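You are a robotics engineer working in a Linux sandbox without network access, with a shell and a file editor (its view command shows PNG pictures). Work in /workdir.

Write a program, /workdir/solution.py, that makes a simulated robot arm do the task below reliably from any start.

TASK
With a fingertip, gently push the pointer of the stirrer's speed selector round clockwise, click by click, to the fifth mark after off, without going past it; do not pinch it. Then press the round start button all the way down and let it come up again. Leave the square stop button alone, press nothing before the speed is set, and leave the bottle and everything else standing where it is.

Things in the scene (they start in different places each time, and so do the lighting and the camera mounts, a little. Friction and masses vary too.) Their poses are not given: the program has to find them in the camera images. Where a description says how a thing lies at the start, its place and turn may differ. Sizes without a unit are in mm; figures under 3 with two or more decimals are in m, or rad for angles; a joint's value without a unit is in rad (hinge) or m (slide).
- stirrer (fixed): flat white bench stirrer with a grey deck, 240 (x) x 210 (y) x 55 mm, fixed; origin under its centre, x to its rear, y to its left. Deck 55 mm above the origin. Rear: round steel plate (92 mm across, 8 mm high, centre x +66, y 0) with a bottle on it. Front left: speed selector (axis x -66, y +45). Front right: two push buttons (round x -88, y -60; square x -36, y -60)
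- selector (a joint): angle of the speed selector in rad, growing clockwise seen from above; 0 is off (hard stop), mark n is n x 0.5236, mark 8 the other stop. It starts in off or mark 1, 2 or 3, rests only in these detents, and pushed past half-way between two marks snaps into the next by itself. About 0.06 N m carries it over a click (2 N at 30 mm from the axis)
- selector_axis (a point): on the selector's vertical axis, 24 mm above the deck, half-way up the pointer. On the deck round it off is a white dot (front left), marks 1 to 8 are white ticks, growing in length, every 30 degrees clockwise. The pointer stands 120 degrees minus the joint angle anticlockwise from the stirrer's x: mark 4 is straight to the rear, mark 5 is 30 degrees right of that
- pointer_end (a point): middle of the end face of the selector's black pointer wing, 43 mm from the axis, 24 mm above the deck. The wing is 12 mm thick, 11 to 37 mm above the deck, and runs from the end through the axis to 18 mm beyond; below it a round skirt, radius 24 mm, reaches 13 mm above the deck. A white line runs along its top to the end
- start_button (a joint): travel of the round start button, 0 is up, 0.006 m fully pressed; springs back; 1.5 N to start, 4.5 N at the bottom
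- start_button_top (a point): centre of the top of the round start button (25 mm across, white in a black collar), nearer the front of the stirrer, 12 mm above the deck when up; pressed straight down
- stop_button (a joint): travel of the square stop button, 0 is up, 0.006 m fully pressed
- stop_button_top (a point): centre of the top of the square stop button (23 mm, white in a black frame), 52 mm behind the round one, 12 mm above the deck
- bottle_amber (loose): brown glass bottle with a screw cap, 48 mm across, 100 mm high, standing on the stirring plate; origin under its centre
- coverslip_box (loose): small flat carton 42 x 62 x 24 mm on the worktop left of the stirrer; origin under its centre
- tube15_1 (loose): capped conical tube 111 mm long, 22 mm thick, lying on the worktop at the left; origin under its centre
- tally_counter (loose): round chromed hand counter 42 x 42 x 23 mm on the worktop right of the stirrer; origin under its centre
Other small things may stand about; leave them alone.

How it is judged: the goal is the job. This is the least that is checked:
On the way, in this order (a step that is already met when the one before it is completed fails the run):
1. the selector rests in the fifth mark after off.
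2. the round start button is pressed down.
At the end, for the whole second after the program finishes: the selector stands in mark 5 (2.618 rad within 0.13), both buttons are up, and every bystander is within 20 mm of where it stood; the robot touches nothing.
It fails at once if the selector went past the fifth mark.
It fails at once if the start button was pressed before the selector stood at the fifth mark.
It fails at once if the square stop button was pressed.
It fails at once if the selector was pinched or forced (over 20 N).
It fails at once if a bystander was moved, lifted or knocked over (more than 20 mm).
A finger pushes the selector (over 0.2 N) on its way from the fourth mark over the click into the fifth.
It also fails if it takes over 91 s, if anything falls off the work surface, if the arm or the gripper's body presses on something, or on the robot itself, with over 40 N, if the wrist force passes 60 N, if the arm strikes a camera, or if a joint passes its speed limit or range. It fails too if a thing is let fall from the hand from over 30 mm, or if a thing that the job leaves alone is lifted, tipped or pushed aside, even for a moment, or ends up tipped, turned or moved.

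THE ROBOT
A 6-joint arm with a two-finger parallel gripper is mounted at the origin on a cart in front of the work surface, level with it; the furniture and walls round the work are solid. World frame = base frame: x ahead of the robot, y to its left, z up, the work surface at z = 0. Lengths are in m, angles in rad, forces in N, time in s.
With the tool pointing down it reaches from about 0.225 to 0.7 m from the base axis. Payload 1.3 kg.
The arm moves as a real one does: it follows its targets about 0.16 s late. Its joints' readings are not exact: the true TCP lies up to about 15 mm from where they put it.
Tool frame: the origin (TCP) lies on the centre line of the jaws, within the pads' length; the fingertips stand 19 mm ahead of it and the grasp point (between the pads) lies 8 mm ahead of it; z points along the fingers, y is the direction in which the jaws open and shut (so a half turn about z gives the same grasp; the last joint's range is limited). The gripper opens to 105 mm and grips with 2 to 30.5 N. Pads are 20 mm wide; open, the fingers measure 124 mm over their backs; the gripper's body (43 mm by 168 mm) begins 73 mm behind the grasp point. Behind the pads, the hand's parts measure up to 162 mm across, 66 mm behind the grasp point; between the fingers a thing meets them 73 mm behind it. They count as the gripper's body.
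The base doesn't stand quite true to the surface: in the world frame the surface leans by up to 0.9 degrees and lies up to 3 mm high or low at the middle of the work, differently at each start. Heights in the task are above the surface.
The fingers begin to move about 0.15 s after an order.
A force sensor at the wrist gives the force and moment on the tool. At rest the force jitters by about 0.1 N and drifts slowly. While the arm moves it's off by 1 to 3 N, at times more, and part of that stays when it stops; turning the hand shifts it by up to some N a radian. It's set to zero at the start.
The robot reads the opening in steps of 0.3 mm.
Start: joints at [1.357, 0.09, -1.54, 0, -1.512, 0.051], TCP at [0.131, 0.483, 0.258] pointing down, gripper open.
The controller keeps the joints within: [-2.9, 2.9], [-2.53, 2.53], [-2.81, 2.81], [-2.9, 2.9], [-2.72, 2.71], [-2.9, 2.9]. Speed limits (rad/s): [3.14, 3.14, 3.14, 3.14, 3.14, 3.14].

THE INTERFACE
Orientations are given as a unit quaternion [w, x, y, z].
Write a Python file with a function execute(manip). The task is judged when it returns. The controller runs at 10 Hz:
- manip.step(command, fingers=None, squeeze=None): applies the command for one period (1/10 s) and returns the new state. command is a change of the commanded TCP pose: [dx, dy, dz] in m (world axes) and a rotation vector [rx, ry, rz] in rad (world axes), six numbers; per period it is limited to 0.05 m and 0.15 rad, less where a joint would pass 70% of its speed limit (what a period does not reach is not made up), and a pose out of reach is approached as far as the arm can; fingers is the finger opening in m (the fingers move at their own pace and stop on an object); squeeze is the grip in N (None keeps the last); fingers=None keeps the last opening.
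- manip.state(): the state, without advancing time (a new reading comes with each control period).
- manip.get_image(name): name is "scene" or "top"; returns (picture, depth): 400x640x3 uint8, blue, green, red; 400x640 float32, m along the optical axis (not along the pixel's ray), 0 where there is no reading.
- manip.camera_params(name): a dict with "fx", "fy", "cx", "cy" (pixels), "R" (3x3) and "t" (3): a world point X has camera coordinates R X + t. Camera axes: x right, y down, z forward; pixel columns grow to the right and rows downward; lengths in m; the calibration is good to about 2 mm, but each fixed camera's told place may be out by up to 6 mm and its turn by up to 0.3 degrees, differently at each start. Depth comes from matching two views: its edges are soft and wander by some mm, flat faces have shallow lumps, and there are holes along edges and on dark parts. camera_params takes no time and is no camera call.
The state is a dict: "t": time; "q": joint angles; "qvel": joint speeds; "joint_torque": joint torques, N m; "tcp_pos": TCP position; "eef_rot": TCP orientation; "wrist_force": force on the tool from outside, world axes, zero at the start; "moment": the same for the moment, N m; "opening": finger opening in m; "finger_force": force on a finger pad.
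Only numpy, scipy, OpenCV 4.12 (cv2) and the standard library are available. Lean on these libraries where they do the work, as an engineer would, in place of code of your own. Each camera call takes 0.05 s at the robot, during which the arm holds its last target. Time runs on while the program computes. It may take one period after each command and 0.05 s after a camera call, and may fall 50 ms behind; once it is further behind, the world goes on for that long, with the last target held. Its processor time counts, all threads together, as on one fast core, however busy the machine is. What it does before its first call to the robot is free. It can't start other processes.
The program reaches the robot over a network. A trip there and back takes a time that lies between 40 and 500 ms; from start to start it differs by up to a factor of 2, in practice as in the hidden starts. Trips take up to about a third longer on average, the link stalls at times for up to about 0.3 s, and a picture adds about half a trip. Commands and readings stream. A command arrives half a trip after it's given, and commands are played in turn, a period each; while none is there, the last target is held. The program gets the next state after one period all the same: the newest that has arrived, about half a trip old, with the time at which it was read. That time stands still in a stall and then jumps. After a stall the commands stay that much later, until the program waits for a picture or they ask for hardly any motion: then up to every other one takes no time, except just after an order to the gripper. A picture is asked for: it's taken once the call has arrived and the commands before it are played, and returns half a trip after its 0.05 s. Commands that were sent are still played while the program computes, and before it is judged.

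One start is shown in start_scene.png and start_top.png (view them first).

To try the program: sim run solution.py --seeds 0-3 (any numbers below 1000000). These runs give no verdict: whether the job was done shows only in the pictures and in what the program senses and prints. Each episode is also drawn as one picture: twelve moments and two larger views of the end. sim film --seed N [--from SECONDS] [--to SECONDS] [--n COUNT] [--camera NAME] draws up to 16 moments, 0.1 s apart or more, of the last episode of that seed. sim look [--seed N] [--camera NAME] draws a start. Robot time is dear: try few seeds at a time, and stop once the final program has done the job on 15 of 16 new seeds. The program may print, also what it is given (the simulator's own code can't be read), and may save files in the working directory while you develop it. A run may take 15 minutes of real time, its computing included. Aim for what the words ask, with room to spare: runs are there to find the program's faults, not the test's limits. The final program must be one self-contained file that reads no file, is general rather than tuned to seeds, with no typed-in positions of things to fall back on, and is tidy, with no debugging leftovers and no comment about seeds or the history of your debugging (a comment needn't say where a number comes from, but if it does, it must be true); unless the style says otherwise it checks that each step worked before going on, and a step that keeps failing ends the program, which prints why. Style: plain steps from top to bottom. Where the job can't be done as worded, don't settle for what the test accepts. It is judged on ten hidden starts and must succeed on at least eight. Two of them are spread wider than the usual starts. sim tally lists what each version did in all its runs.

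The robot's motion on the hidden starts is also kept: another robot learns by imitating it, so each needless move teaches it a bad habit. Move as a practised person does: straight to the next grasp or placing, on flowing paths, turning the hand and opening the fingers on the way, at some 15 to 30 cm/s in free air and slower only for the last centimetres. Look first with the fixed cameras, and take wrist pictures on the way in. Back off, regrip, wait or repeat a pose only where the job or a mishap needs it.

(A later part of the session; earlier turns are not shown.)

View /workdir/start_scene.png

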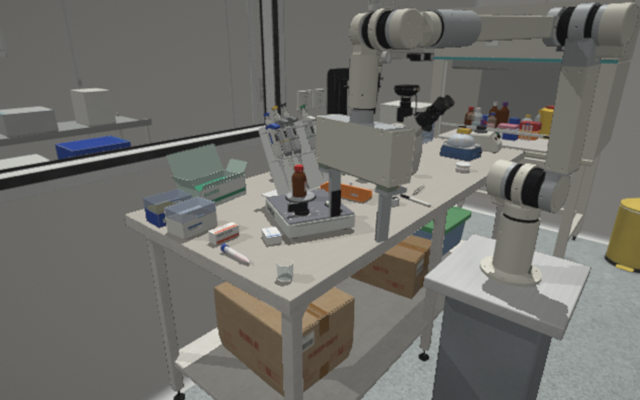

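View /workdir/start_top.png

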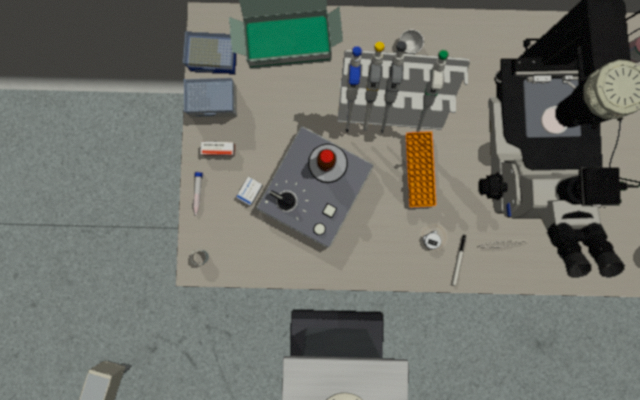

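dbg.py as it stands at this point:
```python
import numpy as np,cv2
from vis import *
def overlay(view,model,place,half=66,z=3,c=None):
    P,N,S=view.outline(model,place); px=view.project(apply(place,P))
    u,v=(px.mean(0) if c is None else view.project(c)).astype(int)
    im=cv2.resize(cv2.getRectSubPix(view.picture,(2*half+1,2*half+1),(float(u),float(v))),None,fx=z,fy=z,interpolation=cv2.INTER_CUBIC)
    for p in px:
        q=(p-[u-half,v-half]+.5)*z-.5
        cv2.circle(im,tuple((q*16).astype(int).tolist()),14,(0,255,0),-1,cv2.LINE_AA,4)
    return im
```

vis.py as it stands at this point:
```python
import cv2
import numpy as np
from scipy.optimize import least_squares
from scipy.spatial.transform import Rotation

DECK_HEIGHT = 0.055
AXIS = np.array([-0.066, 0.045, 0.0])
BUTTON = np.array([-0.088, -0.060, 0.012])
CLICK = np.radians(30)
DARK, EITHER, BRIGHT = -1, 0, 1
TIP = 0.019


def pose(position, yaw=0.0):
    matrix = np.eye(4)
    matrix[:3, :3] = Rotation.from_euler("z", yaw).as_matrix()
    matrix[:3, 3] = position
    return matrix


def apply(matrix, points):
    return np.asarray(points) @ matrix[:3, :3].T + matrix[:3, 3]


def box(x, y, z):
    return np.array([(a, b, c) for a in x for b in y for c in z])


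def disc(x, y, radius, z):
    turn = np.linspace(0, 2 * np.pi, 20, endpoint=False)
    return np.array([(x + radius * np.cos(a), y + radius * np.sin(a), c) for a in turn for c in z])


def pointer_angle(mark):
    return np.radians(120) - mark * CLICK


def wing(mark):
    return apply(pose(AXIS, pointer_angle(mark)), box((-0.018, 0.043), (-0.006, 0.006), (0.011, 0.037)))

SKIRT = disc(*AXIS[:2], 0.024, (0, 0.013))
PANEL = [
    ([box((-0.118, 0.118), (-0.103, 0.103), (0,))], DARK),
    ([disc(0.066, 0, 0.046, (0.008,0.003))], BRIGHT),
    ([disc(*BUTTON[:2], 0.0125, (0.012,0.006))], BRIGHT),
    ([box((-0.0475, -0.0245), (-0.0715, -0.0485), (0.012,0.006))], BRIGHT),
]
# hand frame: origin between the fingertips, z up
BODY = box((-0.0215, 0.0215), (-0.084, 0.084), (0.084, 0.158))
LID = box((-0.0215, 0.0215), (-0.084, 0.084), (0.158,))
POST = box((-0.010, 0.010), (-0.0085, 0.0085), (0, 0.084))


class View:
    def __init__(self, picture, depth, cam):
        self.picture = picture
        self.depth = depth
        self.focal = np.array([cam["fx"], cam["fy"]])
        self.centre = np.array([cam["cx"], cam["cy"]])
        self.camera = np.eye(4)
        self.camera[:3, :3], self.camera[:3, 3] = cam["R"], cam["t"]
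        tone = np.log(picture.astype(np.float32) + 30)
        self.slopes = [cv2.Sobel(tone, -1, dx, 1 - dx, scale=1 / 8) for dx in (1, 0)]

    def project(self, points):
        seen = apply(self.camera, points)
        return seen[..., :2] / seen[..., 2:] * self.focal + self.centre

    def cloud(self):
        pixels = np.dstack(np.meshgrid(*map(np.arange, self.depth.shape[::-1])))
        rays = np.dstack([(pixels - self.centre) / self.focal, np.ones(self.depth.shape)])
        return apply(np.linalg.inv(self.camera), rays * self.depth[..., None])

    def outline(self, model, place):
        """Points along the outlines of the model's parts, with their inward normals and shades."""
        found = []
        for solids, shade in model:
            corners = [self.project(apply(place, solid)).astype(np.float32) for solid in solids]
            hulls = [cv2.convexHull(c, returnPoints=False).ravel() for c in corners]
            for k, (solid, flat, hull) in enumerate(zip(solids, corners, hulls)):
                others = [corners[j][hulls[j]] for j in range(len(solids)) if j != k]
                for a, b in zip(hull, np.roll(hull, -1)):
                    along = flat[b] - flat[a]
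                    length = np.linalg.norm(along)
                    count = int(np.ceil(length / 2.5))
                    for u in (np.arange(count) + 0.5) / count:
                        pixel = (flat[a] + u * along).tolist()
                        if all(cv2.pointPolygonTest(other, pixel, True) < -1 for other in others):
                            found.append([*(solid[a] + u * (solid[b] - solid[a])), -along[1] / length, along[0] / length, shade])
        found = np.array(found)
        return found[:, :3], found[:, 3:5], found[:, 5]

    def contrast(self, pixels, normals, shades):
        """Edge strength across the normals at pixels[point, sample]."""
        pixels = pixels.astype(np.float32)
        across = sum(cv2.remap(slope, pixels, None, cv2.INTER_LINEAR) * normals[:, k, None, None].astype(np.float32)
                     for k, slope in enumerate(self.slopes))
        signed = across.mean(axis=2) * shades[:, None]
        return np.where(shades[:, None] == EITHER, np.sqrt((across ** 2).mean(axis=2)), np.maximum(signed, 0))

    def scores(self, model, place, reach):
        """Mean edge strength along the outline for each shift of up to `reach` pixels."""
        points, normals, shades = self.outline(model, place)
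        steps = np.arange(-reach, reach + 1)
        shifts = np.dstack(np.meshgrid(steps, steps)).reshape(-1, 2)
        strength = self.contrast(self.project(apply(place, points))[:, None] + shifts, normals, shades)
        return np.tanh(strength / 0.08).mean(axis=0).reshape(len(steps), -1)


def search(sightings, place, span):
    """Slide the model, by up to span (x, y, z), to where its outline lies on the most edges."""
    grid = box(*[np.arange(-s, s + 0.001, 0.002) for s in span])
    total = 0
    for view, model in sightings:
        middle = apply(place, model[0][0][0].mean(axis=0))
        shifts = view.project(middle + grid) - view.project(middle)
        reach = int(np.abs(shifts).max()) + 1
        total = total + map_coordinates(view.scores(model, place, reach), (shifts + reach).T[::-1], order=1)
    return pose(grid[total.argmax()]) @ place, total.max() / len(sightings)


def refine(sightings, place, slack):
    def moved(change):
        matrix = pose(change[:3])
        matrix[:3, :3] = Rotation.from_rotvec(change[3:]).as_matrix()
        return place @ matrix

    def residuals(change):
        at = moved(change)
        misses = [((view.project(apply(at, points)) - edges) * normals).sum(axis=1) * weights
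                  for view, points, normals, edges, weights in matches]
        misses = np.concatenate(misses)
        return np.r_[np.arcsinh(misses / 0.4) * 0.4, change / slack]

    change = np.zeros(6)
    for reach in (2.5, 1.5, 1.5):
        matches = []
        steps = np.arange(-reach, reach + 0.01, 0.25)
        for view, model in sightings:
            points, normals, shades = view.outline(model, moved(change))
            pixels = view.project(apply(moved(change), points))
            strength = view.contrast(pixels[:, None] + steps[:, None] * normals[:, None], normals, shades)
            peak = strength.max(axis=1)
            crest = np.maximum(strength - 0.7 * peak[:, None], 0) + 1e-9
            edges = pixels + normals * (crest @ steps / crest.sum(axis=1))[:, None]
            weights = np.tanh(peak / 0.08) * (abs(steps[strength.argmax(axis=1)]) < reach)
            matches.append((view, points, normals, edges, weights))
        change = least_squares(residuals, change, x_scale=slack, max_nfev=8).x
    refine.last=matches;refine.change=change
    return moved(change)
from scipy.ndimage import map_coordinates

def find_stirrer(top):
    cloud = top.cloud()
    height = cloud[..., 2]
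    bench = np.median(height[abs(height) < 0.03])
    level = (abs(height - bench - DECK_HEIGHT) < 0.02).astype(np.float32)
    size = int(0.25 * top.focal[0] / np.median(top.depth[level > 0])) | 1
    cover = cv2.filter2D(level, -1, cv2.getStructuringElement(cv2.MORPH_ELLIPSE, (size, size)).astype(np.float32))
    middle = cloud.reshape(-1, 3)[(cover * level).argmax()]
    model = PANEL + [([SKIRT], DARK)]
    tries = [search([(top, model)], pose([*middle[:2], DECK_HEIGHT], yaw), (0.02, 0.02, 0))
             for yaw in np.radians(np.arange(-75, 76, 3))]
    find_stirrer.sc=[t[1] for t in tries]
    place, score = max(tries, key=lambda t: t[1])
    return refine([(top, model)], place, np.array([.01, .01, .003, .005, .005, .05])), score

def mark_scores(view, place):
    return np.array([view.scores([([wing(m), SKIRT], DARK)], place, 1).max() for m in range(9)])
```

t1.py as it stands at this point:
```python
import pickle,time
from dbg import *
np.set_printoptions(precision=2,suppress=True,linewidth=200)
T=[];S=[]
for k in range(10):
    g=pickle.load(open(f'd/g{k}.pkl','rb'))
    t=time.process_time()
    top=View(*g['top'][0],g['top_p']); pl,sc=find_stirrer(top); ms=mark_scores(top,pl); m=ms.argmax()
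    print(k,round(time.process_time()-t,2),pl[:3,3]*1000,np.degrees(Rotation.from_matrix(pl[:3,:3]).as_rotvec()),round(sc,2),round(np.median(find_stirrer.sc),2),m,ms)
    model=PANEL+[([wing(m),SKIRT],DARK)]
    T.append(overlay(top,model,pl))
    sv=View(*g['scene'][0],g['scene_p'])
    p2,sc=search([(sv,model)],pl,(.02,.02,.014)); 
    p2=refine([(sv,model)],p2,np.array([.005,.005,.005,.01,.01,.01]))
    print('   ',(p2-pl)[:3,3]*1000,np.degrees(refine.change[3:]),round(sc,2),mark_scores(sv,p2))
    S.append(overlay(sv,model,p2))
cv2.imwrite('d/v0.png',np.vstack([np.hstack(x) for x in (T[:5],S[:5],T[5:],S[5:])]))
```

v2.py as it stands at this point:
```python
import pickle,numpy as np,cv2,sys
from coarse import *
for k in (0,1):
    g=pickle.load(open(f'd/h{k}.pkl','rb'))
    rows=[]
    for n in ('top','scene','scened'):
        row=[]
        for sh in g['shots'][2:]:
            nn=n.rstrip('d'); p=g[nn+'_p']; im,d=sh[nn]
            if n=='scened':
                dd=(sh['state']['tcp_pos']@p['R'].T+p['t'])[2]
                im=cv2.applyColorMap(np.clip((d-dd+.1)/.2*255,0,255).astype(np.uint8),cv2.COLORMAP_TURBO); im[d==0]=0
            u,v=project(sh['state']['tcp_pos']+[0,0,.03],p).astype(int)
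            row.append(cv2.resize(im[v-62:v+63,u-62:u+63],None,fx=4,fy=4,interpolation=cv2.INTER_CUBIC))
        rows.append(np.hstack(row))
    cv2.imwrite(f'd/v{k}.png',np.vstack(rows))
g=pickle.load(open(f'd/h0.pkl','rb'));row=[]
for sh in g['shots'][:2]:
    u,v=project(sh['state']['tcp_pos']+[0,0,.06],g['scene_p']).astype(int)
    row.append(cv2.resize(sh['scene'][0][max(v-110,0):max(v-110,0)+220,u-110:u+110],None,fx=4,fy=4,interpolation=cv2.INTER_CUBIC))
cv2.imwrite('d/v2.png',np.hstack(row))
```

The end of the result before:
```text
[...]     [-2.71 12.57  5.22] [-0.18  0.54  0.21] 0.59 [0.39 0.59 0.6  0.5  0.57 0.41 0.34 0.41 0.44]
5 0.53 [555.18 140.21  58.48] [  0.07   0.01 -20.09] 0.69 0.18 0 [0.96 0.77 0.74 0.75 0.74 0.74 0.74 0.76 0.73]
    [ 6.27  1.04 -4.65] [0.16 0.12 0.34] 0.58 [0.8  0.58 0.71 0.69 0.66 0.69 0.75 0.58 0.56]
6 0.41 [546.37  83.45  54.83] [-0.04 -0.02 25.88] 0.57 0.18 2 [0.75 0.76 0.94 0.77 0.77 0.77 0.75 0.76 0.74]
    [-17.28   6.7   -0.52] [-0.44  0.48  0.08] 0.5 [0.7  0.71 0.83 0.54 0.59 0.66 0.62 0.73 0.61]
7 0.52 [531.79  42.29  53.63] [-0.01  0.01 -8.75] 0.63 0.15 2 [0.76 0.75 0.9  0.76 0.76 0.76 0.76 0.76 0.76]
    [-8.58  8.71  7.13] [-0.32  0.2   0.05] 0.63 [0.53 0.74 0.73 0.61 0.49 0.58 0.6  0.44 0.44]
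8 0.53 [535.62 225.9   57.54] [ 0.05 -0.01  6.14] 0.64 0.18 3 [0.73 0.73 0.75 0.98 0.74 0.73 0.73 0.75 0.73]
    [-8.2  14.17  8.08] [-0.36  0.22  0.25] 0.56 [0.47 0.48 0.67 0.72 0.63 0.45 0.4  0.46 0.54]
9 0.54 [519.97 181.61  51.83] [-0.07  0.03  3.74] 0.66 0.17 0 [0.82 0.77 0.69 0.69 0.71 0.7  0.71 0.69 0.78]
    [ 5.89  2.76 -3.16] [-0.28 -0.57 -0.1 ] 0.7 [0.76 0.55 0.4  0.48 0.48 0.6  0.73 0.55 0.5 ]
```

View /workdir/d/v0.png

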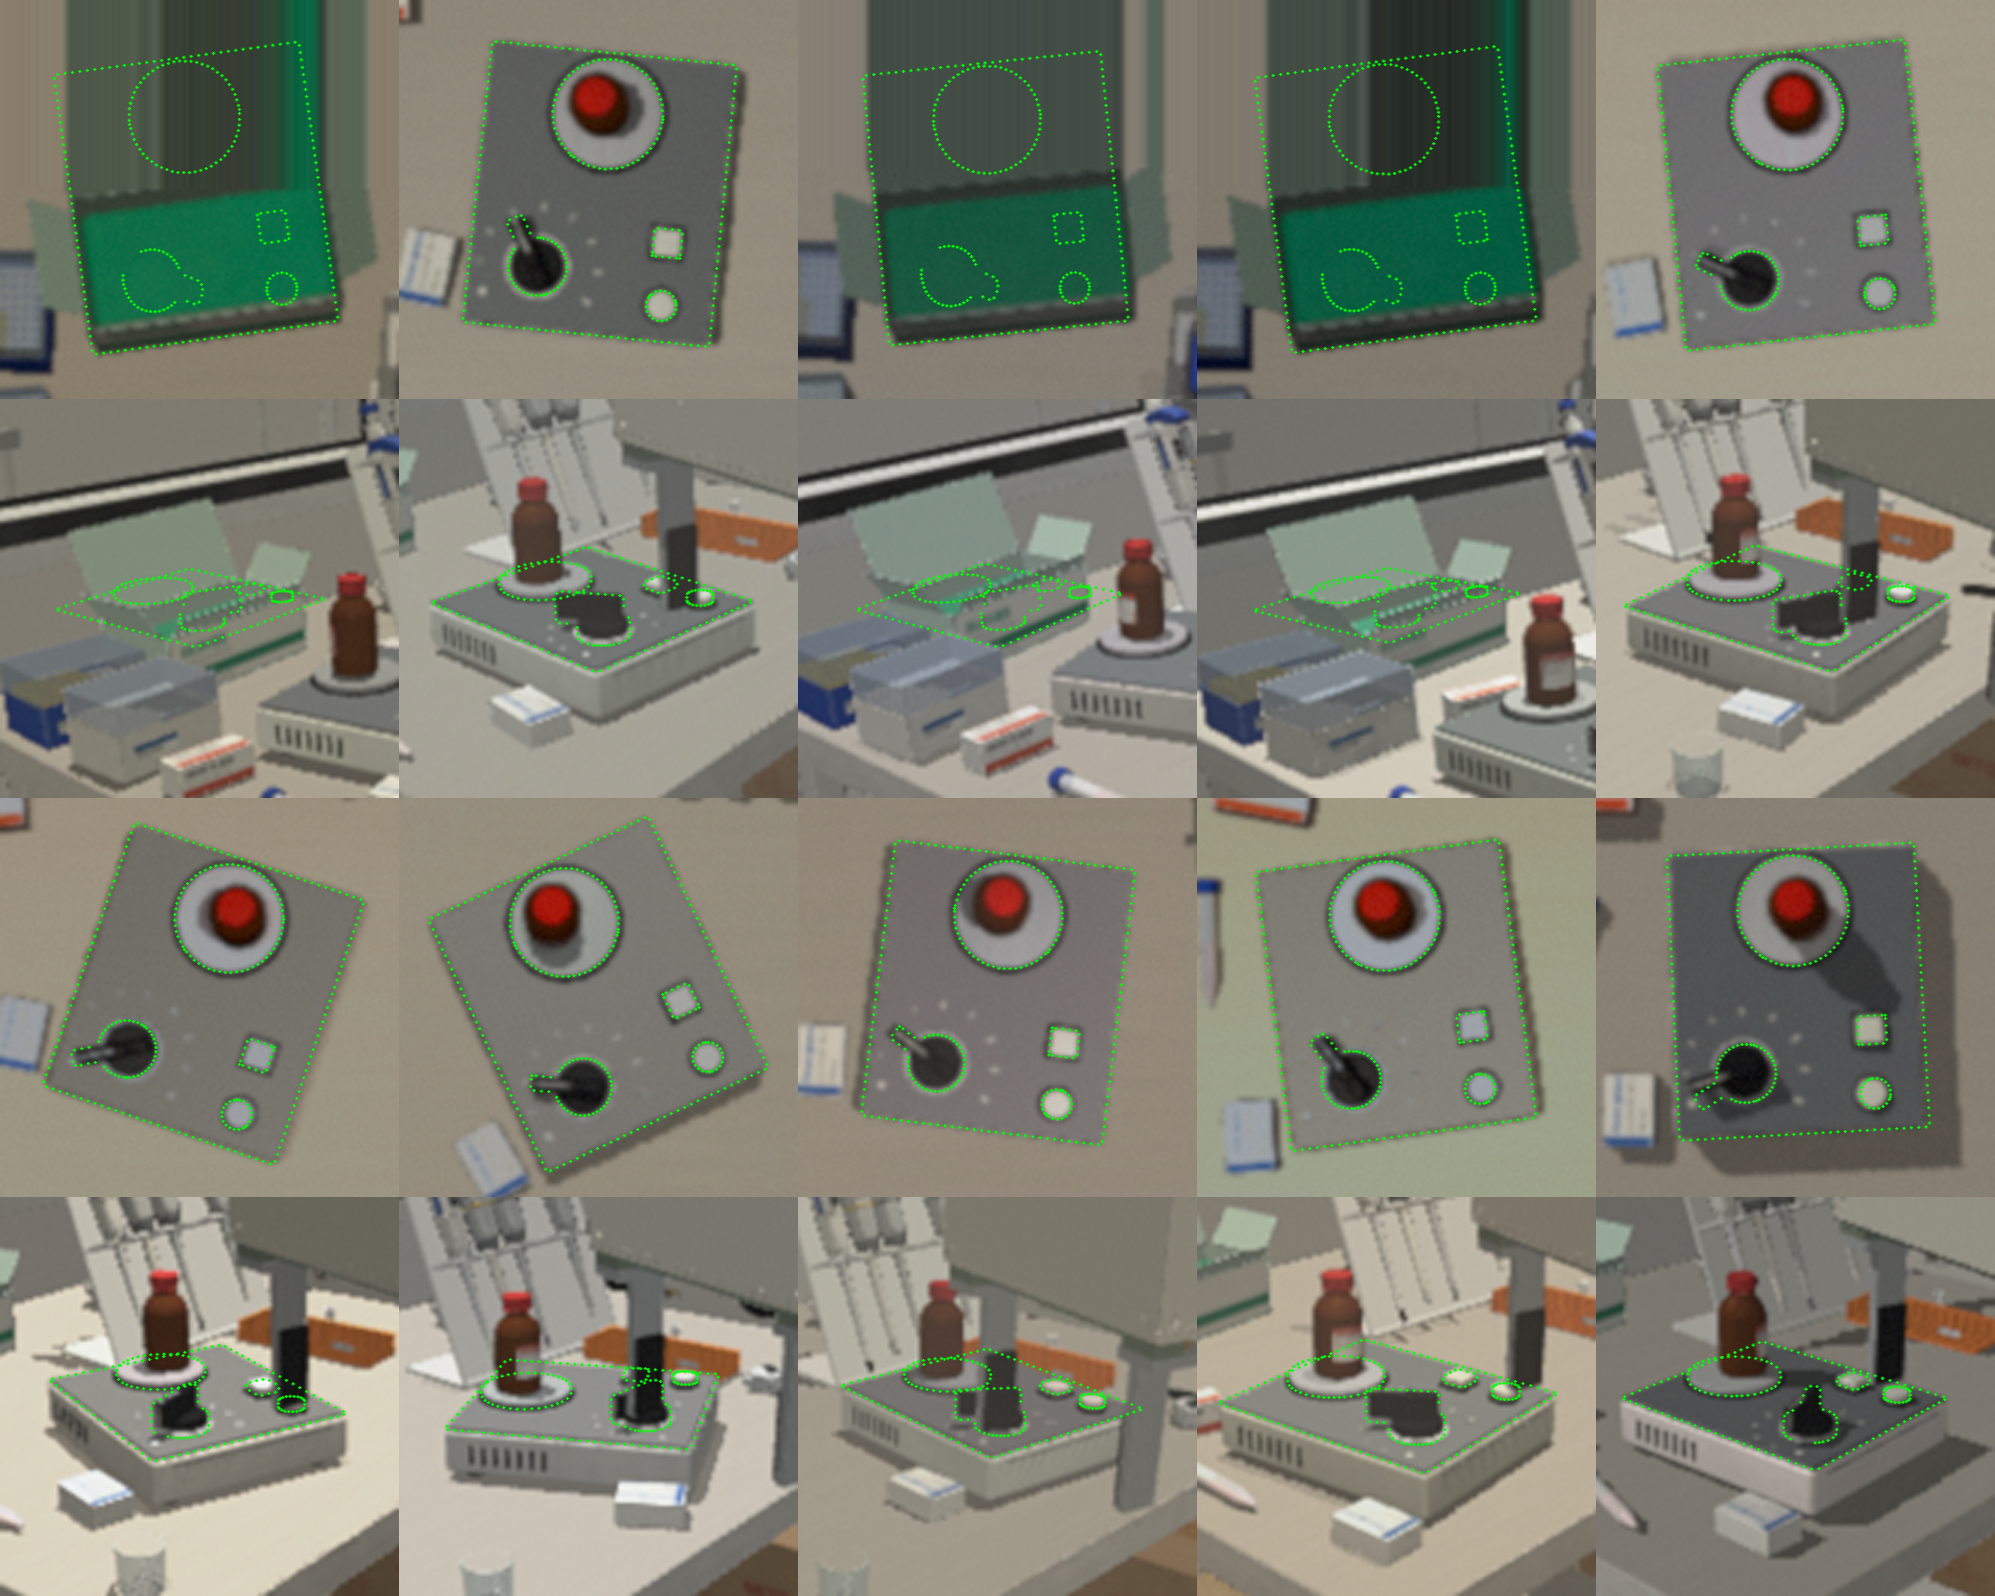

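```bash
cd /workdir; python3 - <<'E'
s=open('vis.py').read()
s=s.replace("level = (abs(height - bench - DECK_HEIGHT) < 0.02).astype(np.float32)","in_reach = np.hypot(cloud[..., 0], cloud[..., 1]) < 0.9\n    level = (in_reach & (abs(height - bench - DECK_HEIGHT) < 0.02)).astype(np.float32)")
s=s.replace(".astype(np.float32))\n    middle",".astype(np.float32),borderType=cv2.BORDER_CONSTANT)\n    middle")
open('vis.py','w').write(s)
E
python3 t1.py; cat > t2.py <<'E'
import pickle,time
from dbg import *
T=[];S=[]
for k in (9,0,3,5):
    g=pickle.load(open(f'd/g{k}.pkl','rb'))
    top=View(*g['top'][0],g['top_p']); pl,sc=find_stirrer(top); ms=mark_scores(top,pl); m=ms.argmax()
    print(np.linalg.inv(top.camera)[:3,3])
    model=PANEL+[([wing(m),SKIRT],DARK)]
    T.append(overlay(top,model,pl,27,9,apply(pl,AXIS)))
    sv=View(*g['scene'][0],g['scene_p'])
    p2,sc=search([(sv,model)],pl,(.02,.02,.014)); 
    p2=refine([(sv,model)],p2,np.array([.005,.005,.005,.01,.01,.01]))
    S.append(overlay(sv,model,p2,27,9,apply(p2,AXIS)))
cv2.imwrite('d/v0.png',np.vstack([np.hstack(x) for x in (T,S)]))
E
python3 t2.py
```

View /workdir/d/v0.png

```text
0 0.5 [622.88 171.87  51.3 ] [ 0.02  0.1  13.82] 0.6 0.17 1 [0.76 0.91 0.72 0.7  0.7  0.7  0.69 0.7  0.7 ]
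    [ 1.55 -0.03 -0.23] [-0.16  0.47  0.2 ] 0.69 [0.78 0.88 0.58 0.61 0.63 0.67 0.7  0.65 0.74]
1 0.48 [546.71 155.5   55.03] [-0.    0.01 -5.57] 0.75 0.18 3 [0.75 0.73 0.75 0.93 0.75 0.73 0.74 0.74 0.74]
    [ -3.15 -11.02  -5.41] [ 0.   -0.18  0.19] 0.62 [0.51 0.63 0.74 0.8  0.58 0.58 0.51 0.43 0.5 ]
2 0.47 [649.48 138.1   56.11] [ 0.    0.02 19.29] 0.6 0.15 3 [0.71 0.71 0.73 0.94 0.74 0.71 0.7  0.69 0.71]
    [13.57 -4.52 -3.09] [-0.5   0.07  0.13] 0.68 [0.71 0.81 0.85 0.94 0.76 0.63 0.66 0.7  0.66]
3 0.48 [562.29 236.66  56.58] [ 0.04 -0.01  4.33] 0.7 0.17 1 [0.69 0.89 0.67 0.67 0.63 0.64 0.66 0.72 0.66]
    [  9.4  -13.89 -13.16] [-0.34 -0.49  0.15] 0.6 [0.66 0.85 0.56 0.64 0.64 0.58 0.64 0.55 0.6 ]
4 0.46 [502.73 136.54  59.14] [0.02 0.03 4.22] 0.79 0.16 2 [0.72 0.69 0.93 0.72 0.73 0.73 0.73 0.72 0.7 ]
    [-2.7  12.56  5.27] [-0.19  0.54  0.2 ] 0.59 [0.39 0.59 0.6  0.5  0.57 0.41 0.33 0.41 0.44]
5 0.46 [555.18 140.21  58.48] [  0.07   0.01 -20.09] 0.69 0.18 0 [0.96 0.77 0.74 0.75 0.74 0.74 0.74 0.76 0.73]
    [ 6.27  1.04 -4.65] [0.16 0.12 0.34] 0.58 [0.8  0.58 0.71 0.69 0.66 0.69 0.75 0.58 0.56]
6 0.38 [546.37  83.45  54.83] [-0.04 -0.02 25.88] 0.57 0.18 2 [0.75 0.76 0.94 0.77 0.77 0.77 0.75 0.76 0.74]
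    [-17.28   6.7   -0.52] [-0.44  0.48  0.08] 0.5 [0.7  0.71 0.83 0.54 0.59 0.66 0.62 0.73 0.61]
7 0.47 [531.79  42.29  53.63] [-0.01  0.01 -8.75] 0.63 0.15 2 [0.76 0.75 0.9  0.76 0.76 0.76 0.76 0.76 0.76]
    [-8.58  8.71  7.13] [-0.32  0.2   0.05] 0.63 [0.53 0.74 0.73 0.61 0.49 0.58 0.6  0.44 0.44]
8 0.47 [535.62 225.9   57.54] [ 0.05 -0.01  6.14] 0.64 0.18 3 [0.73 0.73 0.75 0.98 0.74 0.73 0.73 0.75 0.73]
    [-8.2  14.17  8.08] [-0.36  0.22  0.25] 0.56 [0.47 0.48 0.67 0.72 0.63 0.45 0.4  0.46 0.54]
9 0.47 [519.97 181.61  51.83] [-0.07  0.03  3.74] 0.66 0.17 0 [0.82 0.77 0.69 0.69 0.71 0.7  0.71 0.69 0.78]
    [ 5.89  2.76 -3.16] [-0.28 -0.57 -0.1 ] 0.7 [0.76 0.55 0.4  0.48 0.48 0.6  0.73 0.55 0.5 ]
[0.45692716 0.1012384  1.37941658]
[0.50466102 0.09866968 1.38515463]
[0.47906566 0.08962364 1.38250054]
[0.46446407 0.07773797 1.41042361]
```

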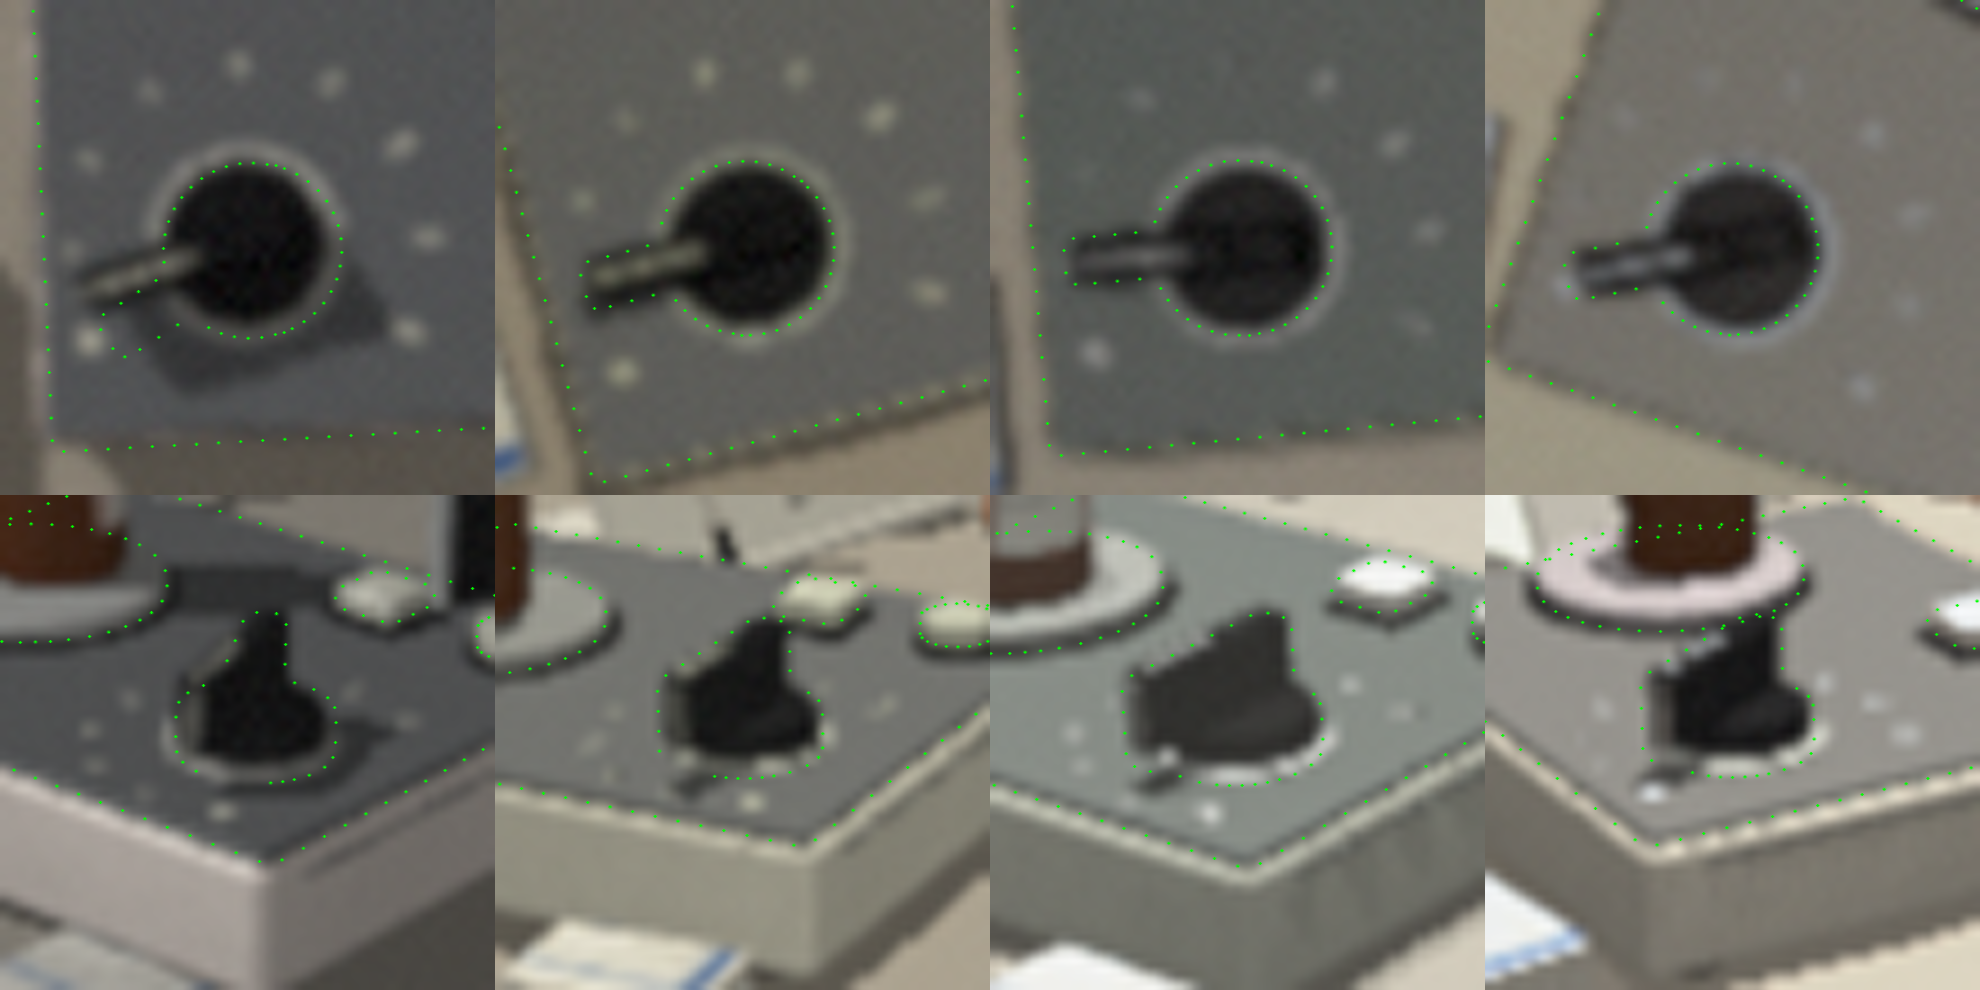

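```bash
cd /workdir; python3 - <<'E'
s=open('vis.py').read()
s=s.replace("""        tone = np.log(picture.astype(np.float32) + 30)
        self.slopes = [cv2.Sobel(tone, -1, dx, 1 - dx, scale=1 / 8) for dx in (1, 0)]""","""        tone = picture.astype(np.float32) + 30
        light = cv2.blur(tone, (15, 15))
        self.slopes = [cv2.Sobel(tone, -1, dx, 1 - dx, scale=1 / 8) / light for dx in (1, 0)]""")
s=s.replace("0.024, (0, 0.013))","0.024, (0.002, 0.013))")
s+='''
def hand_pose(state):
    m=np.eye(4); R=Rotation.from_quat(state["eef_rot"],scalar_first=True)
    m[:3,:3]=(R*Rotation.from_euler('x',np.pi)).as_matrix(); m[:3,3]=state["tcp_pos"]+R.apply([0,0,TIP]); return m
'''
open('vis.py','w').write(s)
E
cat > t3.py <<'E'
import pickle,time
from dbg import *
np.set_printoptions(precision=2,suppress=True,linewidth=200)
rows=[]
for k in (0,1):
    g=pickle.load(open(f'd/h{k}.pkl','rb'))
    top=View(*g['top'][0],g['top_p']); pl,sc=find_stirrer(top); ms=mark_scores(top,pl); m=ms.argmax()
    model=PANEL+[([wing(m),SKIRT],DARK)]
    T=[];S=[]
    for sh in g['shots'][2:]:
        t=time.process_time()
        sv=View(*sh['scene'],g['scene_p']); tv=View(*sh['top'],g['top_p'])
        p2,sc=search([(sv,model)],pl,(.02,.02,.014)); 
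        p2=refine([(sv,model)],p2,np.array([.005,.005,.005,.007,.007,.005]))
        sv.camera=sv.camera@p2@np.linalg.inv(pl)
        h=hand_pose(sh['state'])
        sights=[(sv,[([BODY,POST],EITHER)]),(tv,[([LID],BRIGHT)])]
        h1,s1=search(sights,h,(.028,.028,.024))
        h2=refine(sights,h1,np.array([.005,.005,.005,.015,.015,.015]))
        print(k,round(time.process_time()-t,2),(p2-pl)[:3,3]*1000,round(sc,2),'hand',(h1-h)[:3,3]*1000,round(s1,2),(h2-h)[:3,3]*1000,np.degrees(h[:3,:3]@refine.change[3:]))
        S.append(overlay(sv,sights[0][1],h2,49,5));T.append(overlay(tv,sights[1][1],h2,49,5))
    rows+=[np.hstack(T),np.hstack(S)]
cv2.imwrite('d/v0.png',np.vstack(rows))
E
python3 t3.py
```

View /workdir/d/v0.png

```text
0 0.08 [ 15.08  -7.17 -12.75] 0.6 hand [ 0. -2. 22.] 0.64 [ 1.37 -1.84 24.96] [-0.39 -0.   -0.02]
0 0.07 [-2.17 14.52 -1.71] 0.58 hand [ 2. -2. 18.] 0.7 [ 1.83 -1.19 19.08] [ 0.21 -0.07  0.28]
0 0.07 [ 14.76  -7.55 -12.98] 0.62 hand [ 2. -2. 24.] 0.67 [ 1.69 -0.04 24.75] [ 0.17 -0.32  0.31]
0 0.07 [ 13.85  -7.55 -13.78] 0.56 hand [ 4. -0. 24.] 0.64 [ 3.29 -0.81 25.66] [ 0.23 -0.03  0.36]
1 0.08 [ -5.15   1.84 -10.07] 0.67 hand [ 8.  4. 18.] 0.61 [ 7.33  5.37 16.24] [ 0.13 -0.5  -0.17]
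1 0.07 [ -1.25  -2.7  -12.61] 0.71 hand [ 8.  4. 18.] 0.54 [ 8.21  6.27 18.23] [ 0.37 -0.71 -0.13]
1 0.07 [ -1.36  -3.59 -12.99] 0.73 hand [ 4. 14. 20.] 0.49 [ 3.89 12.57 19.43] [ 0.01  0.09 -0.11]
1 0.09 [-4.93  1.91 -9.77] 0.72 hand [ 8.  6. 16.] 0.61 [ 8.08  6.89 15.85] [ 0.64 -0.61  0.32]
```

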